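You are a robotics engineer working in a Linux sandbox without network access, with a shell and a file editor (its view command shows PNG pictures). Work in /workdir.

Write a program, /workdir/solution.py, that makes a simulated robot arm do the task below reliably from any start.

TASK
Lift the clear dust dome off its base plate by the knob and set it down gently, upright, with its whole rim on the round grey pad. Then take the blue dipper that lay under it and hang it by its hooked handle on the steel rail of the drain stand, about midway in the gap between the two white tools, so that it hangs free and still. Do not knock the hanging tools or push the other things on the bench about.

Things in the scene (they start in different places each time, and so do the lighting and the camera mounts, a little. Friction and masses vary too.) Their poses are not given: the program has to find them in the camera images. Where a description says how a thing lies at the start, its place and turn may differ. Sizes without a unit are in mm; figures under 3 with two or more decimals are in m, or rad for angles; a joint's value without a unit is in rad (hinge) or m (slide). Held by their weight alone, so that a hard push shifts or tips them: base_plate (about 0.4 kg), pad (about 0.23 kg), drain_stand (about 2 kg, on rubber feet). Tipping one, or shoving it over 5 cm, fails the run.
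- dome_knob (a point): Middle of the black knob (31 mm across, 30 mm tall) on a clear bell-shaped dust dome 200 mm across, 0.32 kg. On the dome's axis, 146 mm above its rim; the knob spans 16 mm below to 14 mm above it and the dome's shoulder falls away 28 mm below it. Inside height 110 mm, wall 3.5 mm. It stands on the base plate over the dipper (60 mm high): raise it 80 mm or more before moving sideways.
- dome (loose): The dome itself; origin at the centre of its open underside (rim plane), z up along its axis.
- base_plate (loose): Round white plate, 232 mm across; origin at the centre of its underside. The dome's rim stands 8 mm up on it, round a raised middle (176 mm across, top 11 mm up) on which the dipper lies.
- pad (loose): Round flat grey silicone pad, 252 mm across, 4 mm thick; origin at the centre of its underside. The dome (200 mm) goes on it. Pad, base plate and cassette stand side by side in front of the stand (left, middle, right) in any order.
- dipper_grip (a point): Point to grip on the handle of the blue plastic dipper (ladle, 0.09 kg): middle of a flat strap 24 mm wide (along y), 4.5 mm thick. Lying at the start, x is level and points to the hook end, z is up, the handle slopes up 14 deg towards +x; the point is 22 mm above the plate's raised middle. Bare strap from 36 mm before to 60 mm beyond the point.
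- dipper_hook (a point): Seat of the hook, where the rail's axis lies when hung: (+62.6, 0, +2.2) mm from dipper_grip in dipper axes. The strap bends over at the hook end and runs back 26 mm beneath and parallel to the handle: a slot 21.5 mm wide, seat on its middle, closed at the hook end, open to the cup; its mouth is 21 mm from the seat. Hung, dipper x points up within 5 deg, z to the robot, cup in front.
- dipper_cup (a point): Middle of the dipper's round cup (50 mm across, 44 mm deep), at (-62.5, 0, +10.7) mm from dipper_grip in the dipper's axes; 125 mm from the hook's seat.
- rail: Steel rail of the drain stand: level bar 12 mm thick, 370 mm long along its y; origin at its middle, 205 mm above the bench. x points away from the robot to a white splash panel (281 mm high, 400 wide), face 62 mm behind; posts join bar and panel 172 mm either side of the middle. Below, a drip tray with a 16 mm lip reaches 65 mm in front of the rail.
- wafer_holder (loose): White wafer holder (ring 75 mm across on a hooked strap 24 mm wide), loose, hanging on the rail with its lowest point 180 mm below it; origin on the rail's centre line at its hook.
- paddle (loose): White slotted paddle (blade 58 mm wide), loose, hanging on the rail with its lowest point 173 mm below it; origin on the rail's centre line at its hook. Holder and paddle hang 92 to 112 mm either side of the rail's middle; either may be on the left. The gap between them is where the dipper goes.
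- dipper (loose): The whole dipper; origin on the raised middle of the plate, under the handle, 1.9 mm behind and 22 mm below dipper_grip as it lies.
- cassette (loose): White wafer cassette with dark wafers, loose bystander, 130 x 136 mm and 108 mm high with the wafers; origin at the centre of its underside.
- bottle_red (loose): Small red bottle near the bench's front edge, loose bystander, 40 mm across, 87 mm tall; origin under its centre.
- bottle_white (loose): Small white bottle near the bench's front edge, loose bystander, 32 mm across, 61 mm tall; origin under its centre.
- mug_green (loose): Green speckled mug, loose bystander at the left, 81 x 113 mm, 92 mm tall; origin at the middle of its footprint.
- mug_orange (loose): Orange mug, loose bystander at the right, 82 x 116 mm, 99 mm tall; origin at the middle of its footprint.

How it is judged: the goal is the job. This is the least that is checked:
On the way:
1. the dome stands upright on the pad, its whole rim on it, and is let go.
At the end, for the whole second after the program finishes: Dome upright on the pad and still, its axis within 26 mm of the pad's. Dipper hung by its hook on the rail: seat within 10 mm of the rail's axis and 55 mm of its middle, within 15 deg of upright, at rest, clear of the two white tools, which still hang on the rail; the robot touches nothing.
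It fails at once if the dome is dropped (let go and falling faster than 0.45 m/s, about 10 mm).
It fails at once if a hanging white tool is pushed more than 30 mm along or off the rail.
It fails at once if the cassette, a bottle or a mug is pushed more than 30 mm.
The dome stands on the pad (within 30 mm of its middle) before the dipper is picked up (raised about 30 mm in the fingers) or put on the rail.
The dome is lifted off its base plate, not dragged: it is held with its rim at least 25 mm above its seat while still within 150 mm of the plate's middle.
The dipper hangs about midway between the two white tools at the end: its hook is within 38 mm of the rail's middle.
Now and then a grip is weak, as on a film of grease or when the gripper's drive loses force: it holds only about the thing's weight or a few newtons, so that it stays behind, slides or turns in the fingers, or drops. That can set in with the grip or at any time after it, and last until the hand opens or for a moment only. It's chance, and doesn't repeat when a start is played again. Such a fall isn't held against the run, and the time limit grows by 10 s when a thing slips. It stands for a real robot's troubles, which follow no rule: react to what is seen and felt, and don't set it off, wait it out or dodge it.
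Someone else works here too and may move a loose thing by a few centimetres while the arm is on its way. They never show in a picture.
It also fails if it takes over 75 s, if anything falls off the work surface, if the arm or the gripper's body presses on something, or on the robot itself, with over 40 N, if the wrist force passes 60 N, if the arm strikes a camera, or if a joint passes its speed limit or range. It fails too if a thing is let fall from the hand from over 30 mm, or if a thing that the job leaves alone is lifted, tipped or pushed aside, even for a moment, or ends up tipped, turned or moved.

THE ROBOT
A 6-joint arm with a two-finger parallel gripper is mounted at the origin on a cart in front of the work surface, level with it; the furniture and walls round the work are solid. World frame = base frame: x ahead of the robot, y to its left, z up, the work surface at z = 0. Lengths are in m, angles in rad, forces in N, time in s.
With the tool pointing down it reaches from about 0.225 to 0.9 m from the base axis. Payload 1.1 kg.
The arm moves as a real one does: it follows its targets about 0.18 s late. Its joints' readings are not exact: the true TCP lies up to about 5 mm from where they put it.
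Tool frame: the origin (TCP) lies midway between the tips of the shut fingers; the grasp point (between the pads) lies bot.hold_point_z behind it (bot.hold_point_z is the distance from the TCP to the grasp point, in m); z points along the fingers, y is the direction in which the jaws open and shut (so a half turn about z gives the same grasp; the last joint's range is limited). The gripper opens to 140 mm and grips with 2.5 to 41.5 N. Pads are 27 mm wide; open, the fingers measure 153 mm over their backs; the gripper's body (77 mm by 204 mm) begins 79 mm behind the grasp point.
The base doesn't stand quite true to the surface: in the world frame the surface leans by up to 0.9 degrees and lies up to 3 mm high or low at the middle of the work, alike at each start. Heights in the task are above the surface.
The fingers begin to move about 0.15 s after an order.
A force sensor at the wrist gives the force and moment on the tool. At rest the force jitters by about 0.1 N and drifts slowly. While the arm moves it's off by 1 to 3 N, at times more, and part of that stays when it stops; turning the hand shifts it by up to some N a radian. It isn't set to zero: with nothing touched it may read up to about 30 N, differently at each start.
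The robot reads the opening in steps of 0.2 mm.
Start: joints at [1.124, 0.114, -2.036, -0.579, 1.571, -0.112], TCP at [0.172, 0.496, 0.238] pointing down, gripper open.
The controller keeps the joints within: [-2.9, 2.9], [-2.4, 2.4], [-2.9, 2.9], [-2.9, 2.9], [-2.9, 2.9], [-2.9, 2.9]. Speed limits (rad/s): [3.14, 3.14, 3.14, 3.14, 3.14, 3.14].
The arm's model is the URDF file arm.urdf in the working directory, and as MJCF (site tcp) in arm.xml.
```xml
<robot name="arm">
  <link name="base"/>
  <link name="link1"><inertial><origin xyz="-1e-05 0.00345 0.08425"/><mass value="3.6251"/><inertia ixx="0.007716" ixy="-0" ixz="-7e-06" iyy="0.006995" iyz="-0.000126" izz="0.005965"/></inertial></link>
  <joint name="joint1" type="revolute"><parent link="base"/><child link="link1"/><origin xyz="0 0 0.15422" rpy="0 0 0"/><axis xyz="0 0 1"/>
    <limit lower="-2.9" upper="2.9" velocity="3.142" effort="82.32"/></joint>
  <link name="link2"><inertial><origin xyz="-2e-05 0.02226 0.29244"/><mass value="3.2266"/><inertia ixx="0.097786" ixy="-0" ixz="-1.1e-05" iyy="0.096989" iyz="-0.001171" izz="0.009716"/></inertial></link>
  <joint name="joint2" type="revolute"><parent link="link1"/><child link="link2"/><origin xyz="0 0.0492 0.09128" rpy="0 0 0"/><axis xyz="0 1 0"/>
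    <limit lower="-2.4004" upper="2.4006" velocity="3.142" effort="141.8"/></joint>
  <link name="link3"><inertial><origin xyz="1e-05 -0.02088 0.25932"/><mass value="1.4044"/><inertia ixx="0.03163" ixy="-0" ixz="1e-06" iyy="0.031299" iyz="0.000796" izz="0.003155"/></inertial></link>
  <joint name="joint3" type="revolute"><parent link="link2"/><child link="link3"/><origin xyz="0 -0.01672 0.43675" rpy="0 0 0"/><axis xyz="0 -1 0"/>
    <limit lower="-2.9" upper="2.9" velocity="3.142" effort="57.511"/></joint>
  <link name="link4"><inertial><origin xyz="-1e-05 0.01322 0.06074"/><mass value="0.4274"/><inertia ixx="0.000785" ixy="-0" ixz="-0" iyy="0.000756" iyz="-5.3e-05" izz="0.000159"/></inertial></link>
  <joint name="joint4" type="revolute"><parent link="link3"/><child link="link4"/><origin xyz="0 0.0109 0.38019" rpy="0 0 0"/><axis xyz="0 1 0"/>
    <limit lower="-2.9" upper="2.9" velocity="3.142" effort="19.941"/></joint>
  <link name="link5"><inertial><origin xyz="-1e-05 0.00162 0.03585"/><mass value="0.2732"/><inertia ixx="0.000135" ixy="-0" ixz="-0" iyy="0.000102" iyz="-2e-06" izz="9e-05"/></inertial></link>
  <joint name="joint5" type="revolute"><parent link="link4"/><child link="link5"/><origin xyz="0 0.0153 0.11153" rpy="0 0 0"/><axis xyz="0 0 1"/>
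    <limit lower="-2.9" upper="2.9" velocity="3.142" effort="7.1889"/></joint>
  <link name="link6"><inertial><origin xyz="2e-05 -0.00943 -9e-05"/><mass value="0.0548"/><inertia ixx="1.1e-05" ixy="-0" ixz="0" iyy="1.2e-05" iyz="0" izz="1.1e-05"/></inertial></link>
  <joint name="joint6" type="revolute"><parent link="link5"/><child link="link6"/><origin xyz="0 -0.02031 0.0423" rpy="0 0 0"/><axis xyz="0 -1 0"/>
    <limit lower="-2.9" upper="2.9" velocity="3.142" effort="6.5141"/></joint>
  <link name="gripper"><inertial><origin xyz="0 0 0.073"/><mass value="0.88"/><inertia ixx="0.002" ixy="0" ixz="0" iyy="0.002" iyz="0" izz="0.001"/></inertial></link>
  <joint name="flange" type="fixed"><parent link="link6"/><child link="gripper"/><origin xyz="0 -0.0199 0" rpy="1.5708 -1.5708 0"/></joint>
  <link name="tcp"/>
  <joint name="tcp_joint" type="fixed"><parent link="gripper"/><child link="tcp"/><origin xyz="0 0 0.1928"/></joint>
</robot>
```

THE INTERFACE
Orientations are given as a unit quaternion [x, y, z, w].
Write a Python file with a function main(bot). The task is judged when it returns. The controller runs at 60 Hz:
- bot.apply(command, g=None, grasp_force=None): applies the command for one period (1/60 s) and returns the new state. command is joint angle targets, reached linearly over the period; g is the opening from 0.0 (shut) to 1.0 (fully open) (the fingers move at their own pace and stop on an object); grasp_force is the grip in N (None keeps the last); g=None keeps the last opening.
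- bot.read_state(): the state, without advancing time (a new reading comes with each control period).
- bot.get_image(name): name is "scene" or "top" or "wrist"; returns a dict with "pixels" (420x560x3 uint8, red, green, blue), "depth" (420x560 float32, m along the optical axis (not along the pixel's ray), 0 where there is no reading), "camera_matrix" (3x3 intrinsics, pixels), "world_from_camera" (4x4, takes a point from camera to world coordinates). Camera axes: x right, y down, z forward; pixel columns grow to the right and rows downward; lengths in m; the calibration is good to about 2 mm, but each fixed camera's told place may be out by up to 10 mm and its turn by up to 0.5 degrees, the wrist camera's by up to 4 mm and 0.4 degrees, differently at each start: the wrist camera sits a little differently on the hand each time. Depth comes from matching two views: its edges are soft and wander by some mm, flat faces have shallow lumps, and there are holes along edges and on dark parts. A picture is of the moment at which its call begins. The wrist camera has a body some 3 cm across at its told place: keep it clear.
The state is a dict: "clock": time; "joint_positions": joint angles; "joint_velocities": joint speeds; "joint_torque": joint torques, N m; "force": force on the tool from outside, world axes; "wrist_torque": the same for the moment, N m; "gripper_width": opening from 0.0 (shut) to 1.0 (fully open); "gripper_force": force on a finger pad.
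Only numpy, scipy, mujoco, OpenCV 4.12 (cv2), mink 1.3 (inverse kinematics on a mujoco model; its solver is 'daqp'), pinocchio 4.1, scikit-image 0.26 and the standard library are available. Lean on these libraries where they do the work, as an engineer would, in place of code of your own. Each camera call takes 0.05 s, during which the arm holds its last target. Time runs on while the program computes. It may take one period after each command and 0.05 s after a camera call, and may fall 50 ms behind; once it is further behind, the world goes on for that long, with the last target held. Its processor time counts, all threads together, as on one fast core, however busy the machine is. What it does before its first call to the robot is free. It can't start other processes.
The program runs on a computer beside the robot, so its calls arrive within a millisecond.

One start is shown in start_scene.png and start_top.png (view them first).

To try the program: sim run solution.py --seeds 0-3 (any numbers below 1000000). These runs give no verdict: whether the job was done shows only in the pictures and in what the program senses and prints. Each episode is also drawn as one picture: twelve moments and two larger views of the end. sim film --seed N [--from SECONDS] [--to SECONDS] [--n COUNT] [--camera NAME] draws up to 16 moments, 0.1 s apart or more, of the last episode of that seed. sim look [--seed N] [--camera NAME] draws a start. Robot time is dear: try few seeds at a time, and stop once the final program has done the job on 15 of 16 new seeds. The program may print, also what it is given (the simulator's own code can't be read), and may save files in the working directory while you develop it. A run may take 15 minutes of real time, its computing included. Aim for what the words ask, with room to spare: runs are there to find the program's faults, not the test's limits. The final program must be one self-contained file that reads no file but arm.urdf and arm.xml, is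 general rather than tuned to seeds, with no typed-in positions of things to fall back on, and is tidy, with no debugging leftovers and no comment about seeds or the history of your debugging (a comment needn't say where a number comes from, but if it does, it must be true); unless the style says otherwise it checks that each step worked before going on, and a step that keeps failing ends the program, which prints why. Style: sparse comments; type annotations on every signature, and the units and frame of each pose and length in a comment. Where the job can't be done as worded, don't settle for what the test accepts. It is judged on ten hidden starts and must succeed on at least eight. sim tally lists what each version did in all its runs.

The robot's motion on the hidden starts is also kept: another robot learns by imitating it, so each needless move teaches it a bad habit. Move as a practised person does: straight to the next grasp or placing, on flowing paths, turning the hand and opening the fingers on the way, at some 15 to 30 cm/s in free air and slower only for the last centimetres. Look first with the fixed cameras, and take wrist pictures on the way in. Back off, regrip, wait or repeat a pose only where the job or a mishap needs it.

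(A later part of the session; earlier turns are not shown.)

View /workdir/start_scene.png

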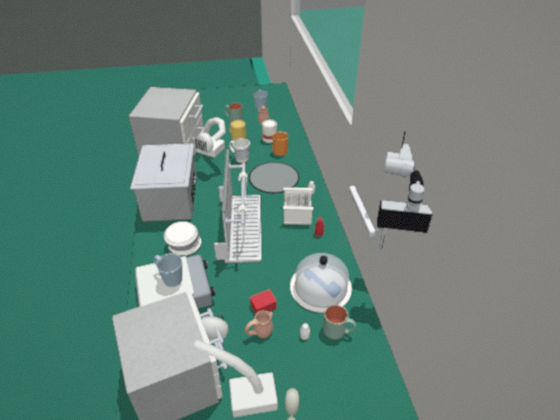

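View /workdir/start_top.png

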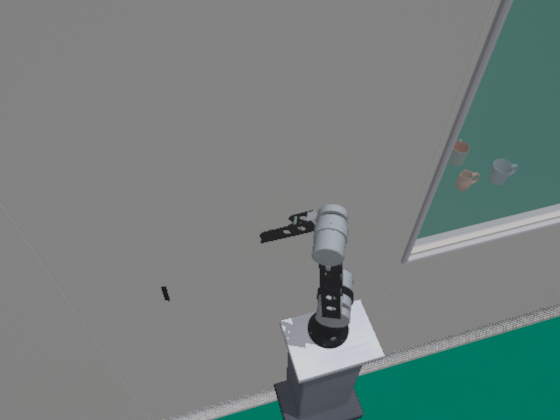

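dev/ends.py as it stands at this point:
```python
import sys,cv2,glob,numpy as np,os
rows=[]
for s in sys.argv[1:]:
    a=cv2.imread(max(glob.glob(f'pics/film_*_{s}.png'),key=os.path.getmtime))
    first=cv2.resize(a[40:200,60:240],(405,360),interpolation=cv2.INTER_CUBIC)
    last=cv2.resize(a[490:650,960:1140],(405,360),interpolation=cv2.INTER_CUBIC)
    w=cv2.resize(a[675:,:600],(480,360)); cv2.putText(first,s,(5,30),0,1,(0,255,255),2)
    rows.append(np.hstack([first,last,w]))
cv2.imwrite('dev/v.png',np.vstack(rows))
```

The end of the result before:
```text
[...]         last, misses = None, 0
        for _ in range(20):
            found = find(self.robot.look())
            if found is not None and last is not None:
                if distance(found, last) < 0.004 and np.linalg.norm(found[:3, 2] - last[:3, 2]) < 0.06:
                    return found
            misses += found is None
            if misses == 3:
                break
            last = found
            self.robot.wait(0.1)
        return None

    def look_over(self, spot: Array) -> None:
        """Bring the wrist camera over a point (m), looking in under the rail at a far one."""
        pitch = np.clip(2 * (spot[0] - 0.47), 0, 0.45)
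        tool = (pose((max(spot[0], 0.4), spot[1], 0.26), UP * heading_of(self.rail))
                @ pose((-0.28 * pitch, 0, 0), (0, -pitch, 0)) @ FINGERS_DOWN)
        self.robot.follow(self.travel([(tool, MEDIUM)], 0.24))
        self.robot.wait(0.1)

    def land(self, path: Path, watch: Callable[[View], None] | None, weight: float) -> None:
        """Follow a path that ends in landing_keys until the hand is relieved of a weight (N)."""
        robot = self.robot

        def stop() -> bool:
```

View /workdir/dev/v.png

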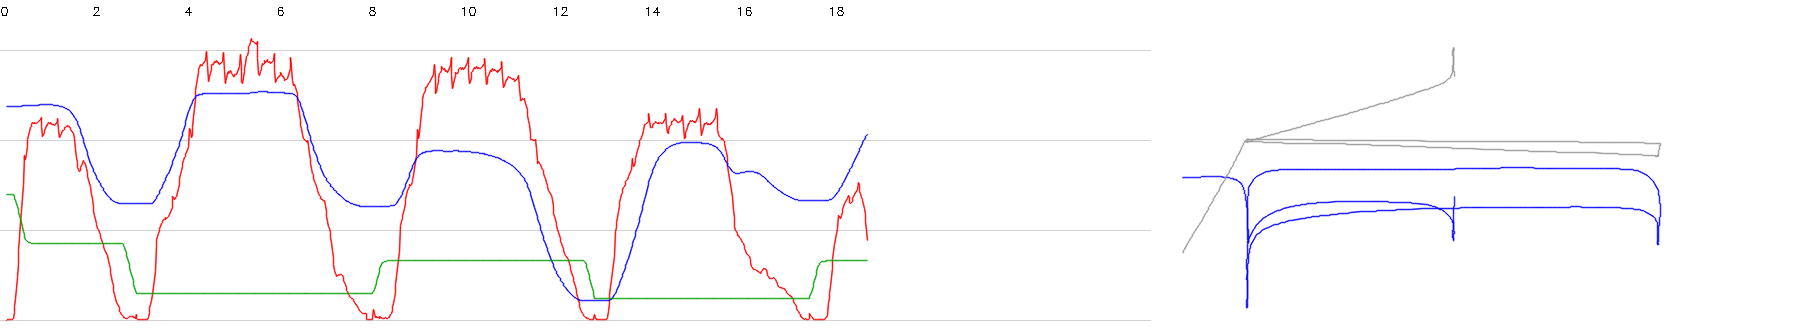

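```bash
cd /workdir && md5sum solution.py && sim run solution.py --seeds 112-115 | tee -a dev/final.txt | grep -v drawn; python dev/ends.py 112 113 114 115
```

View /workdir/dev/v.png

```text
2b943578bcc29884b92fd10e47d70afa  solution.py
seed 112: ran (21.88 s, 0.07 s of it while the program computed)
  peaks (forces smoothed over 0.04 s; joint_speed as a share of its limit): {'wrist_N': 13.33, 'joint_speed': 0.48}
  printed:
    At 15.1 s: the dipper is slipping.
    Done: the dome was set 0 mm from the pad's middle and the dipper hangs 1 mm from the middle of the gap.
seed 113: ran (21.22 s, 0.06 s of it while the program computed)
  peaks (forces smoothed over 0.04 s; joint_speed as a share of its limit): {'wrist_N': 4.8, 'joint_speed': 0.42}
  printed:
    Done: the dome was set 1 mm from the pad's middle and the dipper hangs 1 mm from the middle of the gap.
seed 114: ran (19.49 s, 0.06 s of it while the program computed)
  peaks (forces smoothed over 0.04 s; joint_speed as a share of its limit): {'wrist_N': 7.59, 'joint_speed': 0.49}
  printed:
    Done: the dome was set 1 mm from the pad's middle and the dipper hangs 3 mm from the middle of the gap.
seed 115: ran (22.97 s, 0.11 s of it while the program computed)
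  peaks (forces smoothed over 0.04 s; joint_speed as a share of its limit): {'wrist_N': 4.32, 'joint_speed': 0.49}
  printed:
    Done: the dome was set 0 mm from the pad's middle and the dipper hangs 1 mm from the middle of the gap.
4 run
```

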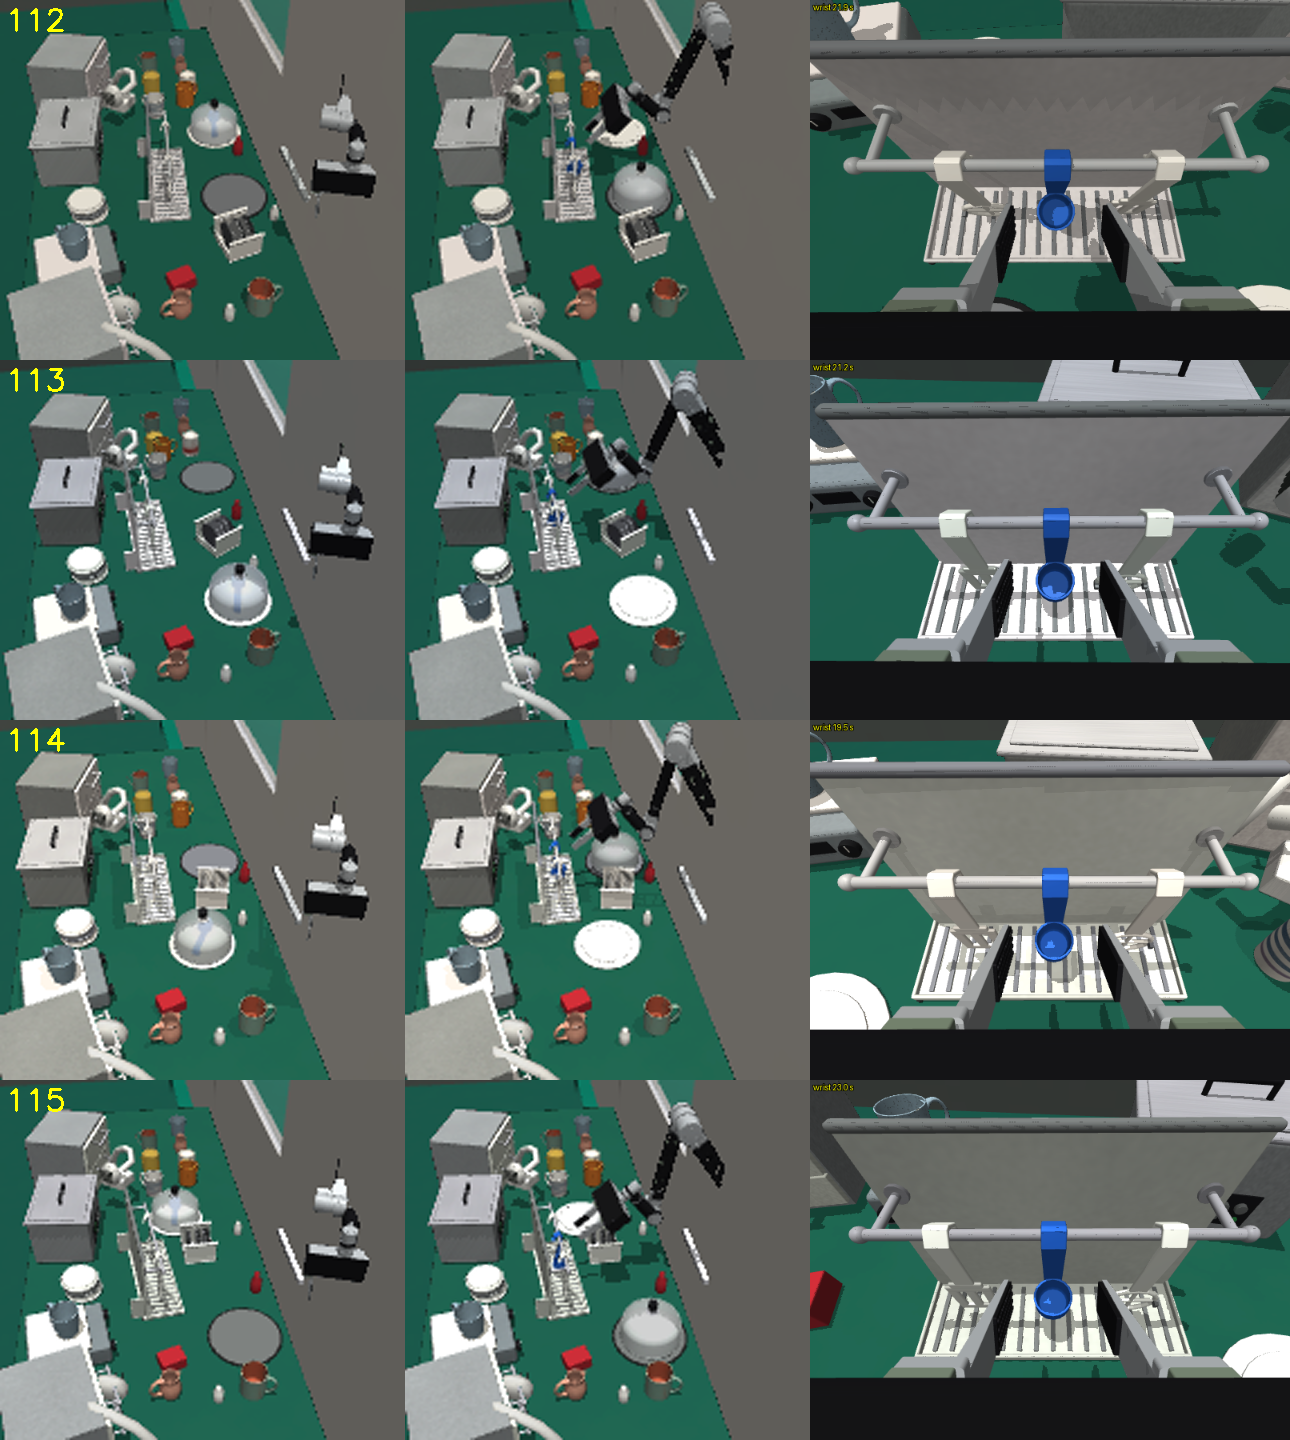

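```bash
cd /workdir && sim run solution.py --seeds 116-119 | tee -a dev/final.txt | grep -v drawn; python dev/ends.py 116 117 118 119
```

View /workdir/dev/v.png

```text
seed 116: ran (18.32 s, 0.07 s of it while the program computed)
  peaks (forces smoothed over 0.04 s; joint_speed as a share of its limit): {'wrist_N': 4.16, 'joint_speed': 0.69}
  printed:
    Done: the dome was set 1 mm from the pad's middle and the dipper hangs 0 mm from the middle of the gap.
seed 117: ran (22.6 s, 0.12 s of it while the program computed)
  peaks (forces smoothed over 0.04 s; joint_speed as a share of its limit): {'wrist_N': 3.73, 'joint_speed': 0.43}; upsets: ['pad was moved 29 mm at 7.3 s']
  printed:
    Done: the dome was set 1 mm from the pad's middle and the dipper hangs 0 mm from the middle of the gap.
seed 118: ran (19.76 s, 0.09 s of it while the program computed)
  peaks (forces smoothed over 0.04 s; joint_speed as a share of its limit): {'wrist_N': 3.65, 'joint_speed': 0.54}; upsets: ['pad was moved 15 mm at 6.5 s']
  printed:
    Done: the dome was set 1 mm from the pad's middle and the dipper hangs 1 mm from the middle of the gap.
seed 119: ran (18.2 s, 0.13 s of it while the program computed)
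  peaks (forces smoothed over 0.04 s; joint_speed as a share of its limit): {'wrist_N': 3.51, 'joint_speed': 0.49}; upsets: ['pad was moved 27 mm at 5.4 s']
  printed:
    Done: the dome was set 0 mm from the pad's middle and the dipper hangs 2 mm from the middle of the gap.
4 run
```

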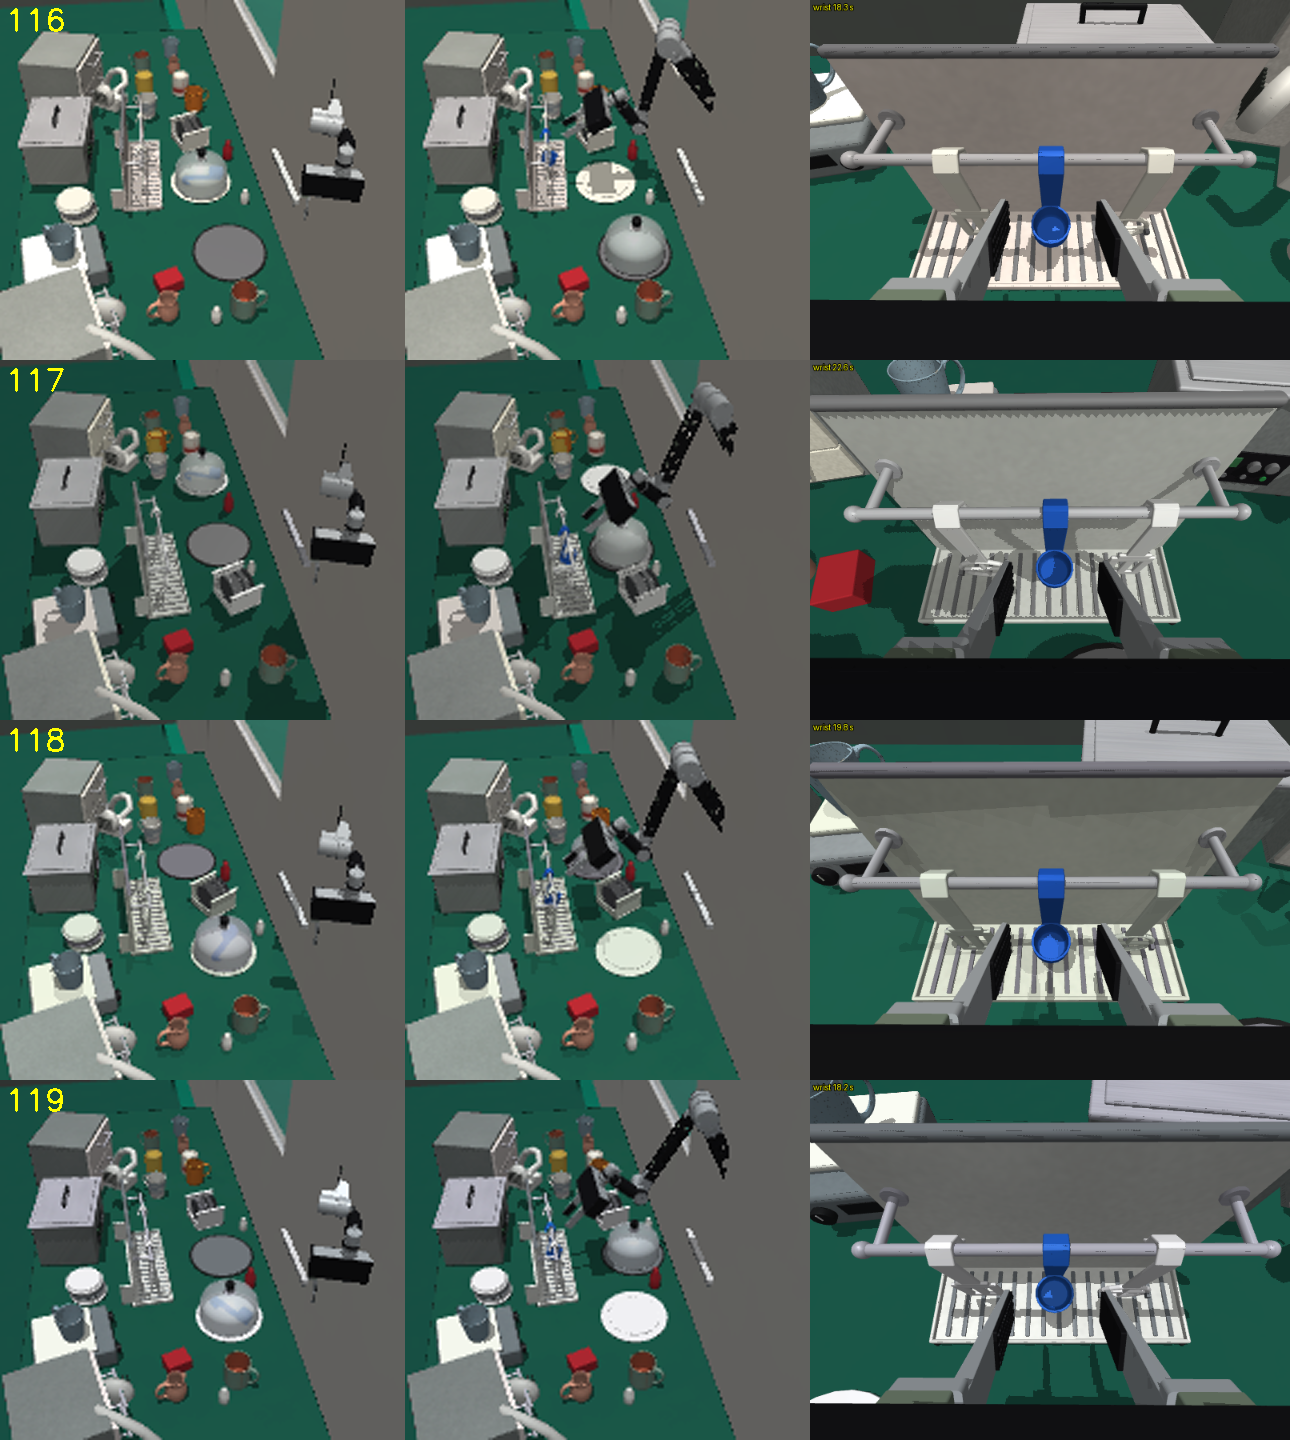

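```bash
cd /workdir && sim run solution.py --seeds 120-123 | tee -a dev/final.txt | grep -v drawn; python dev/ends.py 120 121 122 123
```

View /workdir/dev/v.png

```text
seed 120: ran (18.58 s, 0.07 s of it while the program computed)
  peaks (forces smoothed over 0.04 s; joint_speed as a share of its limit): {'wrist_N': 7.33, 'joint_speed': 0.59}
  printed:
    Done: the dome was set 1 mm from the pad's middle and the dipper hangs 0 mm from the middle of the gap.
seed 121: ran (22.54 s, 0.06 s of it while the program computed)
  peaks (forces smoothed over 0.04 s; joint_speed as a share of its limit): {'wrist_N': 3.88, 'joint_speed': 0.56}; upsets: ['pad was moved 15 mm at 8.6 s']
  printed:
    Done: the dome was set 1 mm from the pad's middle and the dipper hangs 0 mm from the middle of the gap.
seed 122: ran (20.19 s, 0.06 s of it while the program computed)
  peaks (forces smoothed over 0.04 s; joint_speed as a share of its limit): {'wrist_N': 3.68, 'joint_speed': 0.49}; upsets: ['pad was moved 25 mm at 6.5 s']
  printed:
    Done: the dome was set 1 mm from the pad's middle and the dipper hangs 3 mm from the middle of the gap.
seed 123: ran (18.43 s, 0.13 s of it while the program computed)
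  peaks (forces smoothed over 0.04 s; joint_speed as a share of its limit): {'wrist_N': 4.03, 'joint_speed': 0.54}; upsets: ['pad was moved 18 mm at 5.2 s']
  printed:
    Done: the dome was set 1 mm from the pad's middle and the dipper hangs 2 mm from the middle of the gap.
4 run
```

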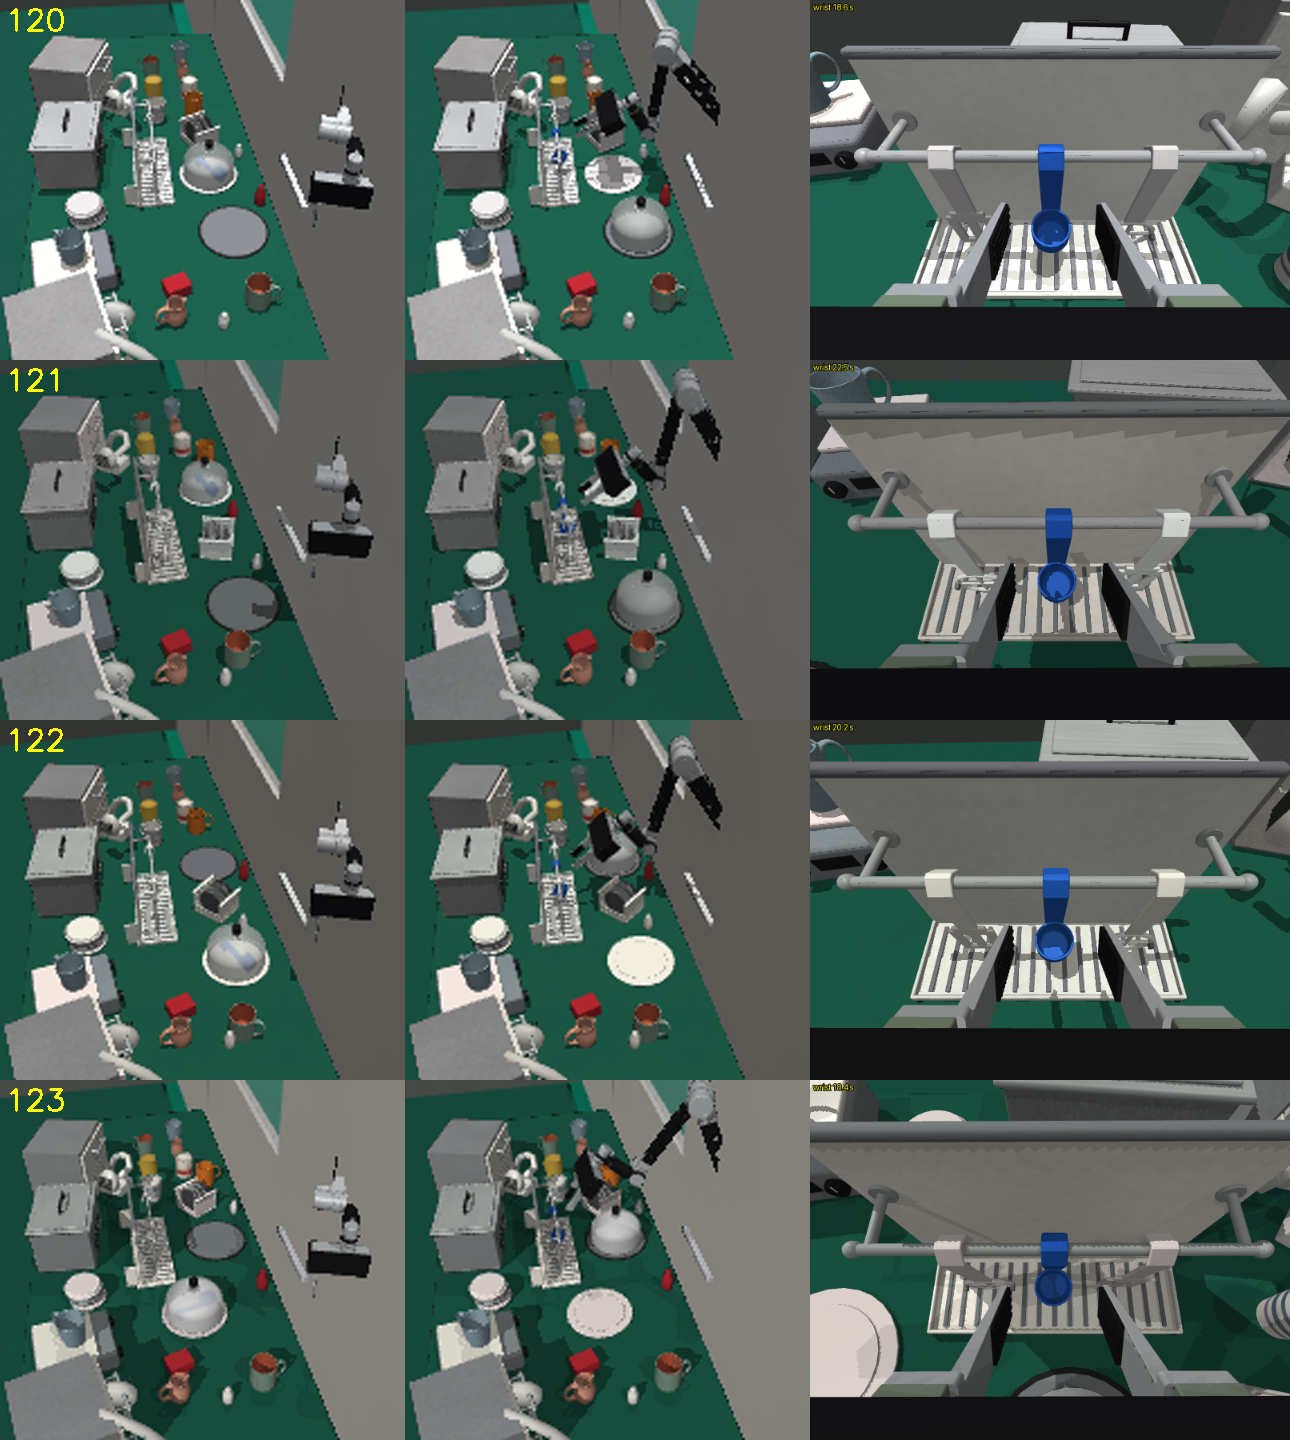

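```bash
cd /workdir && sim run solution.py --seeds 124-127 | tee -a dev/final.txt | grep -v drawn; python dev/ends.py 124 125 126 127; md5sum solution.py; sim tally | tail -12
```

View /workdir/dev/v.png

```text
seed 124: ran (17.71 s, 0.09 s of it while the program computed)
  peaks (forces smoothed over 0.04 s; joint_speed as a share of its limit): {'wrist_N': 4.51, 'joint_speed': 0.59}
  printed:
    Done: the dome was set 0 mm from the pad's middle and the dipper hangs 2 mm from the middle of the gap.
seed 125: ran (18.51 s, 0.09 s of it while the program computed)
  peaks (forces smoothed over 0.04 s; joint_speed as a share of its limit): {'wrist_N': 4.19, 'joint_speed': 0.59}; upsets: ['pad was moved 32 mm at 6.0 s']
  printed:
    Done: the dome was set 0 mm from the pad's middle and the dipper hangs 2 mm from the middle of the gap.
seed 126: ran (18.12 s, 0.15 s of it while the program computed)
  peaks (forces smoothed over 0.04 s; joint_speed as a share of its limit): {'wrist_N': 10.37, 'joint_speed': 0.54}; upsets: ['pad was moved 18 mm at 5.4 s']
  printed:
    Done: the dome was set 0 mm from the pad's middle and the dipper hangs 0 mm from the middle of the gap.
seed 127: ran (19.57 s, 0.08 s of it while the program computed)
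  peaks (forces smoothed over 0.04 s; joint_speed as a share of its limit): {'wrist_N': 4.01, 'joint_speed': 0.6}
  printed:
    Done: the dome was set 0 mm from the pad's middle and the dipper hangs 0 mm from the middle of the gap.
4 run
2b943578bcc29884b92fd10e47d70afa  solution.py
version 9, dev/trial.py: 2 runs, on seeds 1,7; peak wrist force 4 N, highest fall 0 mm, largest shift of a thing to be left alone 0 mm
version 10, dev/trial.py: 2 runs, on seeds 8-9; peak wrist force 9 N, highest fall 0 mm, largest shift of a thing to be left alone 0 mm
version 11, dev/trial.py: 2 runs, on seeds 1,7; peak wrist force 11 N, highest fall 29 mm, largest shift of a thing to be left alone 5 mm
version 12, dev/trial.py: 2 runs, on seeds 8-9; peak wrist force 8 N, highest fall 73 mm, largest shift of a thing to be left alone 0 mm
version 13, dev/trial.py: 4 runs, on seeds 8-9,15-16; peak wrist force 14 N, highest fall 93 mm, largest shift of a thing to be left alone 2 mm
version 14, dev/trial.py: 2 runs, on seeds 8,16; peak wrist force 9 N, highest fall 96 mm, largest shift of a thing to be left alone 46 mm
version 15, dev/trial.py: 2 runs, on seeds 16-17; peak wrist force 5 N, highest fall 97 mm, largest shift of a thing to be left alone 0 mm
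version 16, solution.py: 4 runs, on seeds 100-103; peak wrist force 5 N, highest fall 4 mm, largest shift of a thing to be left alone 0 mm
version 17, dev/trial.py: 1 runs, on seeds 102; peak wrist force 4 N, highest fall 0 mm, largest shift of a thing to be left alone 0 mm
version 18, dev/trial.py: 1 runs, on seeds 102; peak wrist force 6 N, highest fall 0 mm, largest shift of a thing to be left alone 0 mm
version 19, solution.py: 8 runs, on seeds 104-111; peak wrist force 8 N, highest fall 0 mm, largest shift of a thing to be left alone 0 mm
version 20, solution.py as it stands: 16 runs, on seeds 112-127; peak wrist force 13 N, highest fall 0 mm, largest shift of a thing to be left alone 0 mm
```

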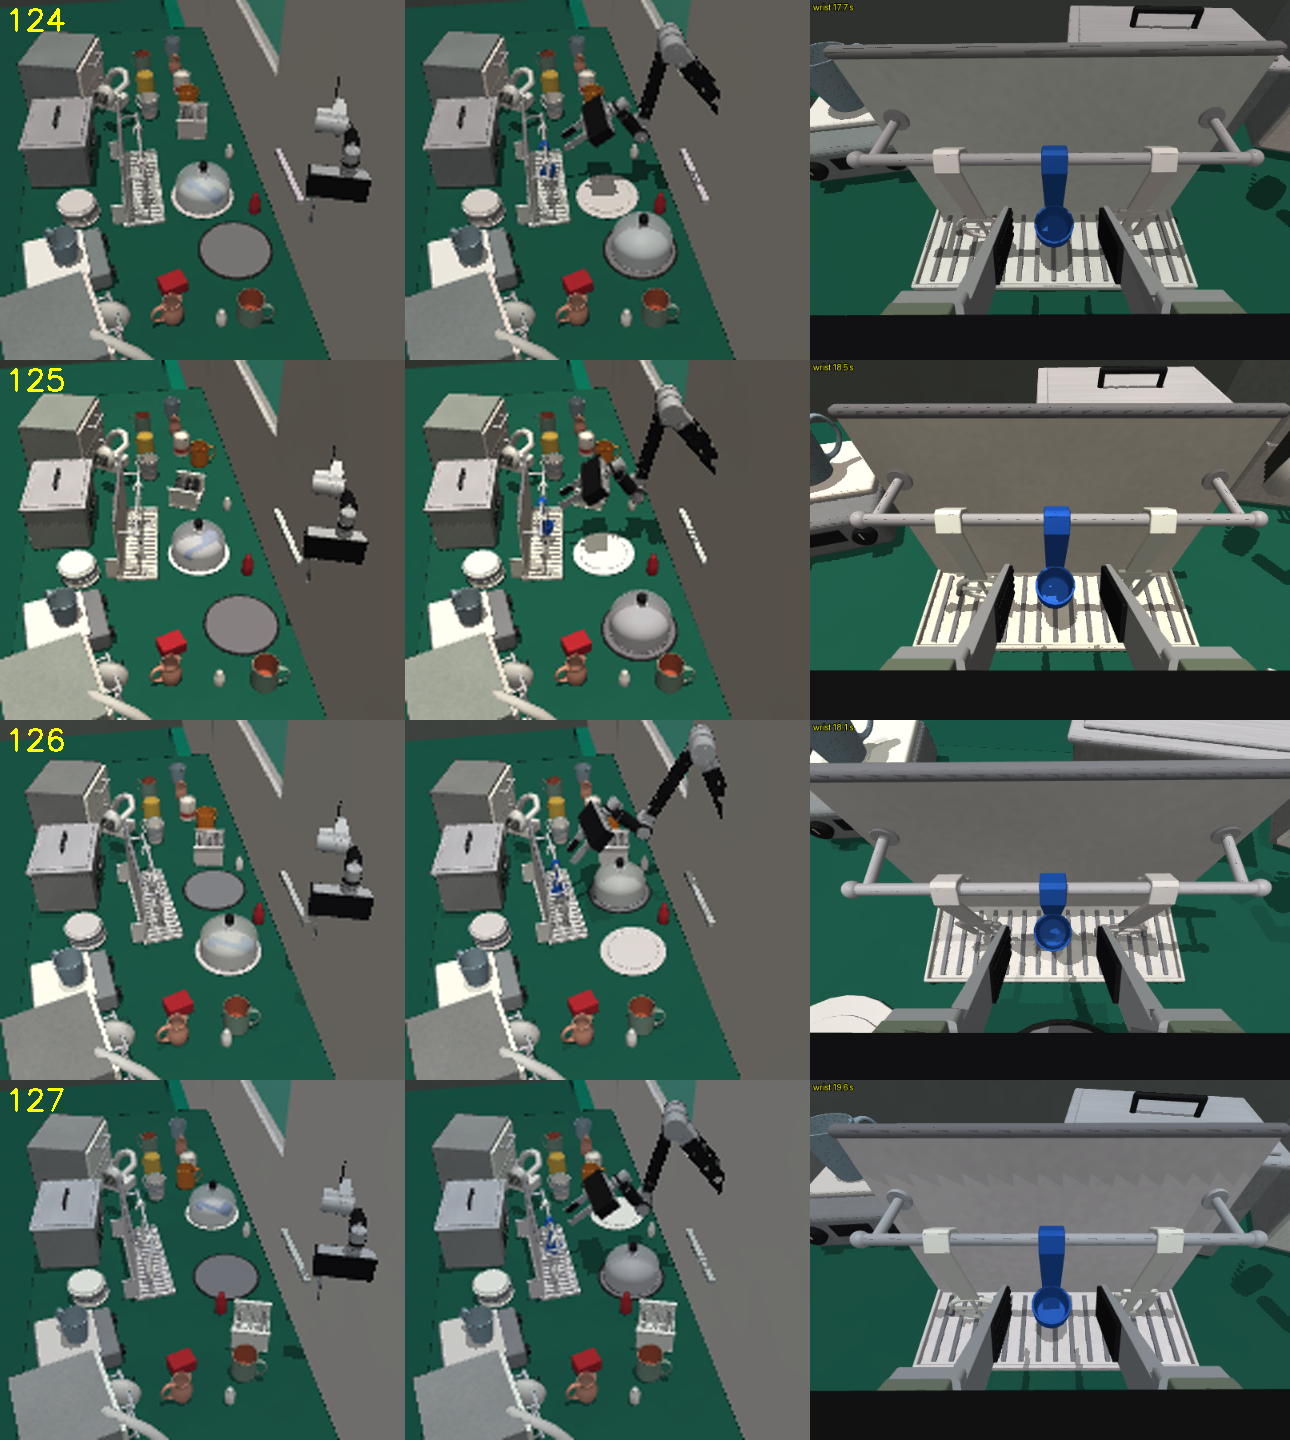

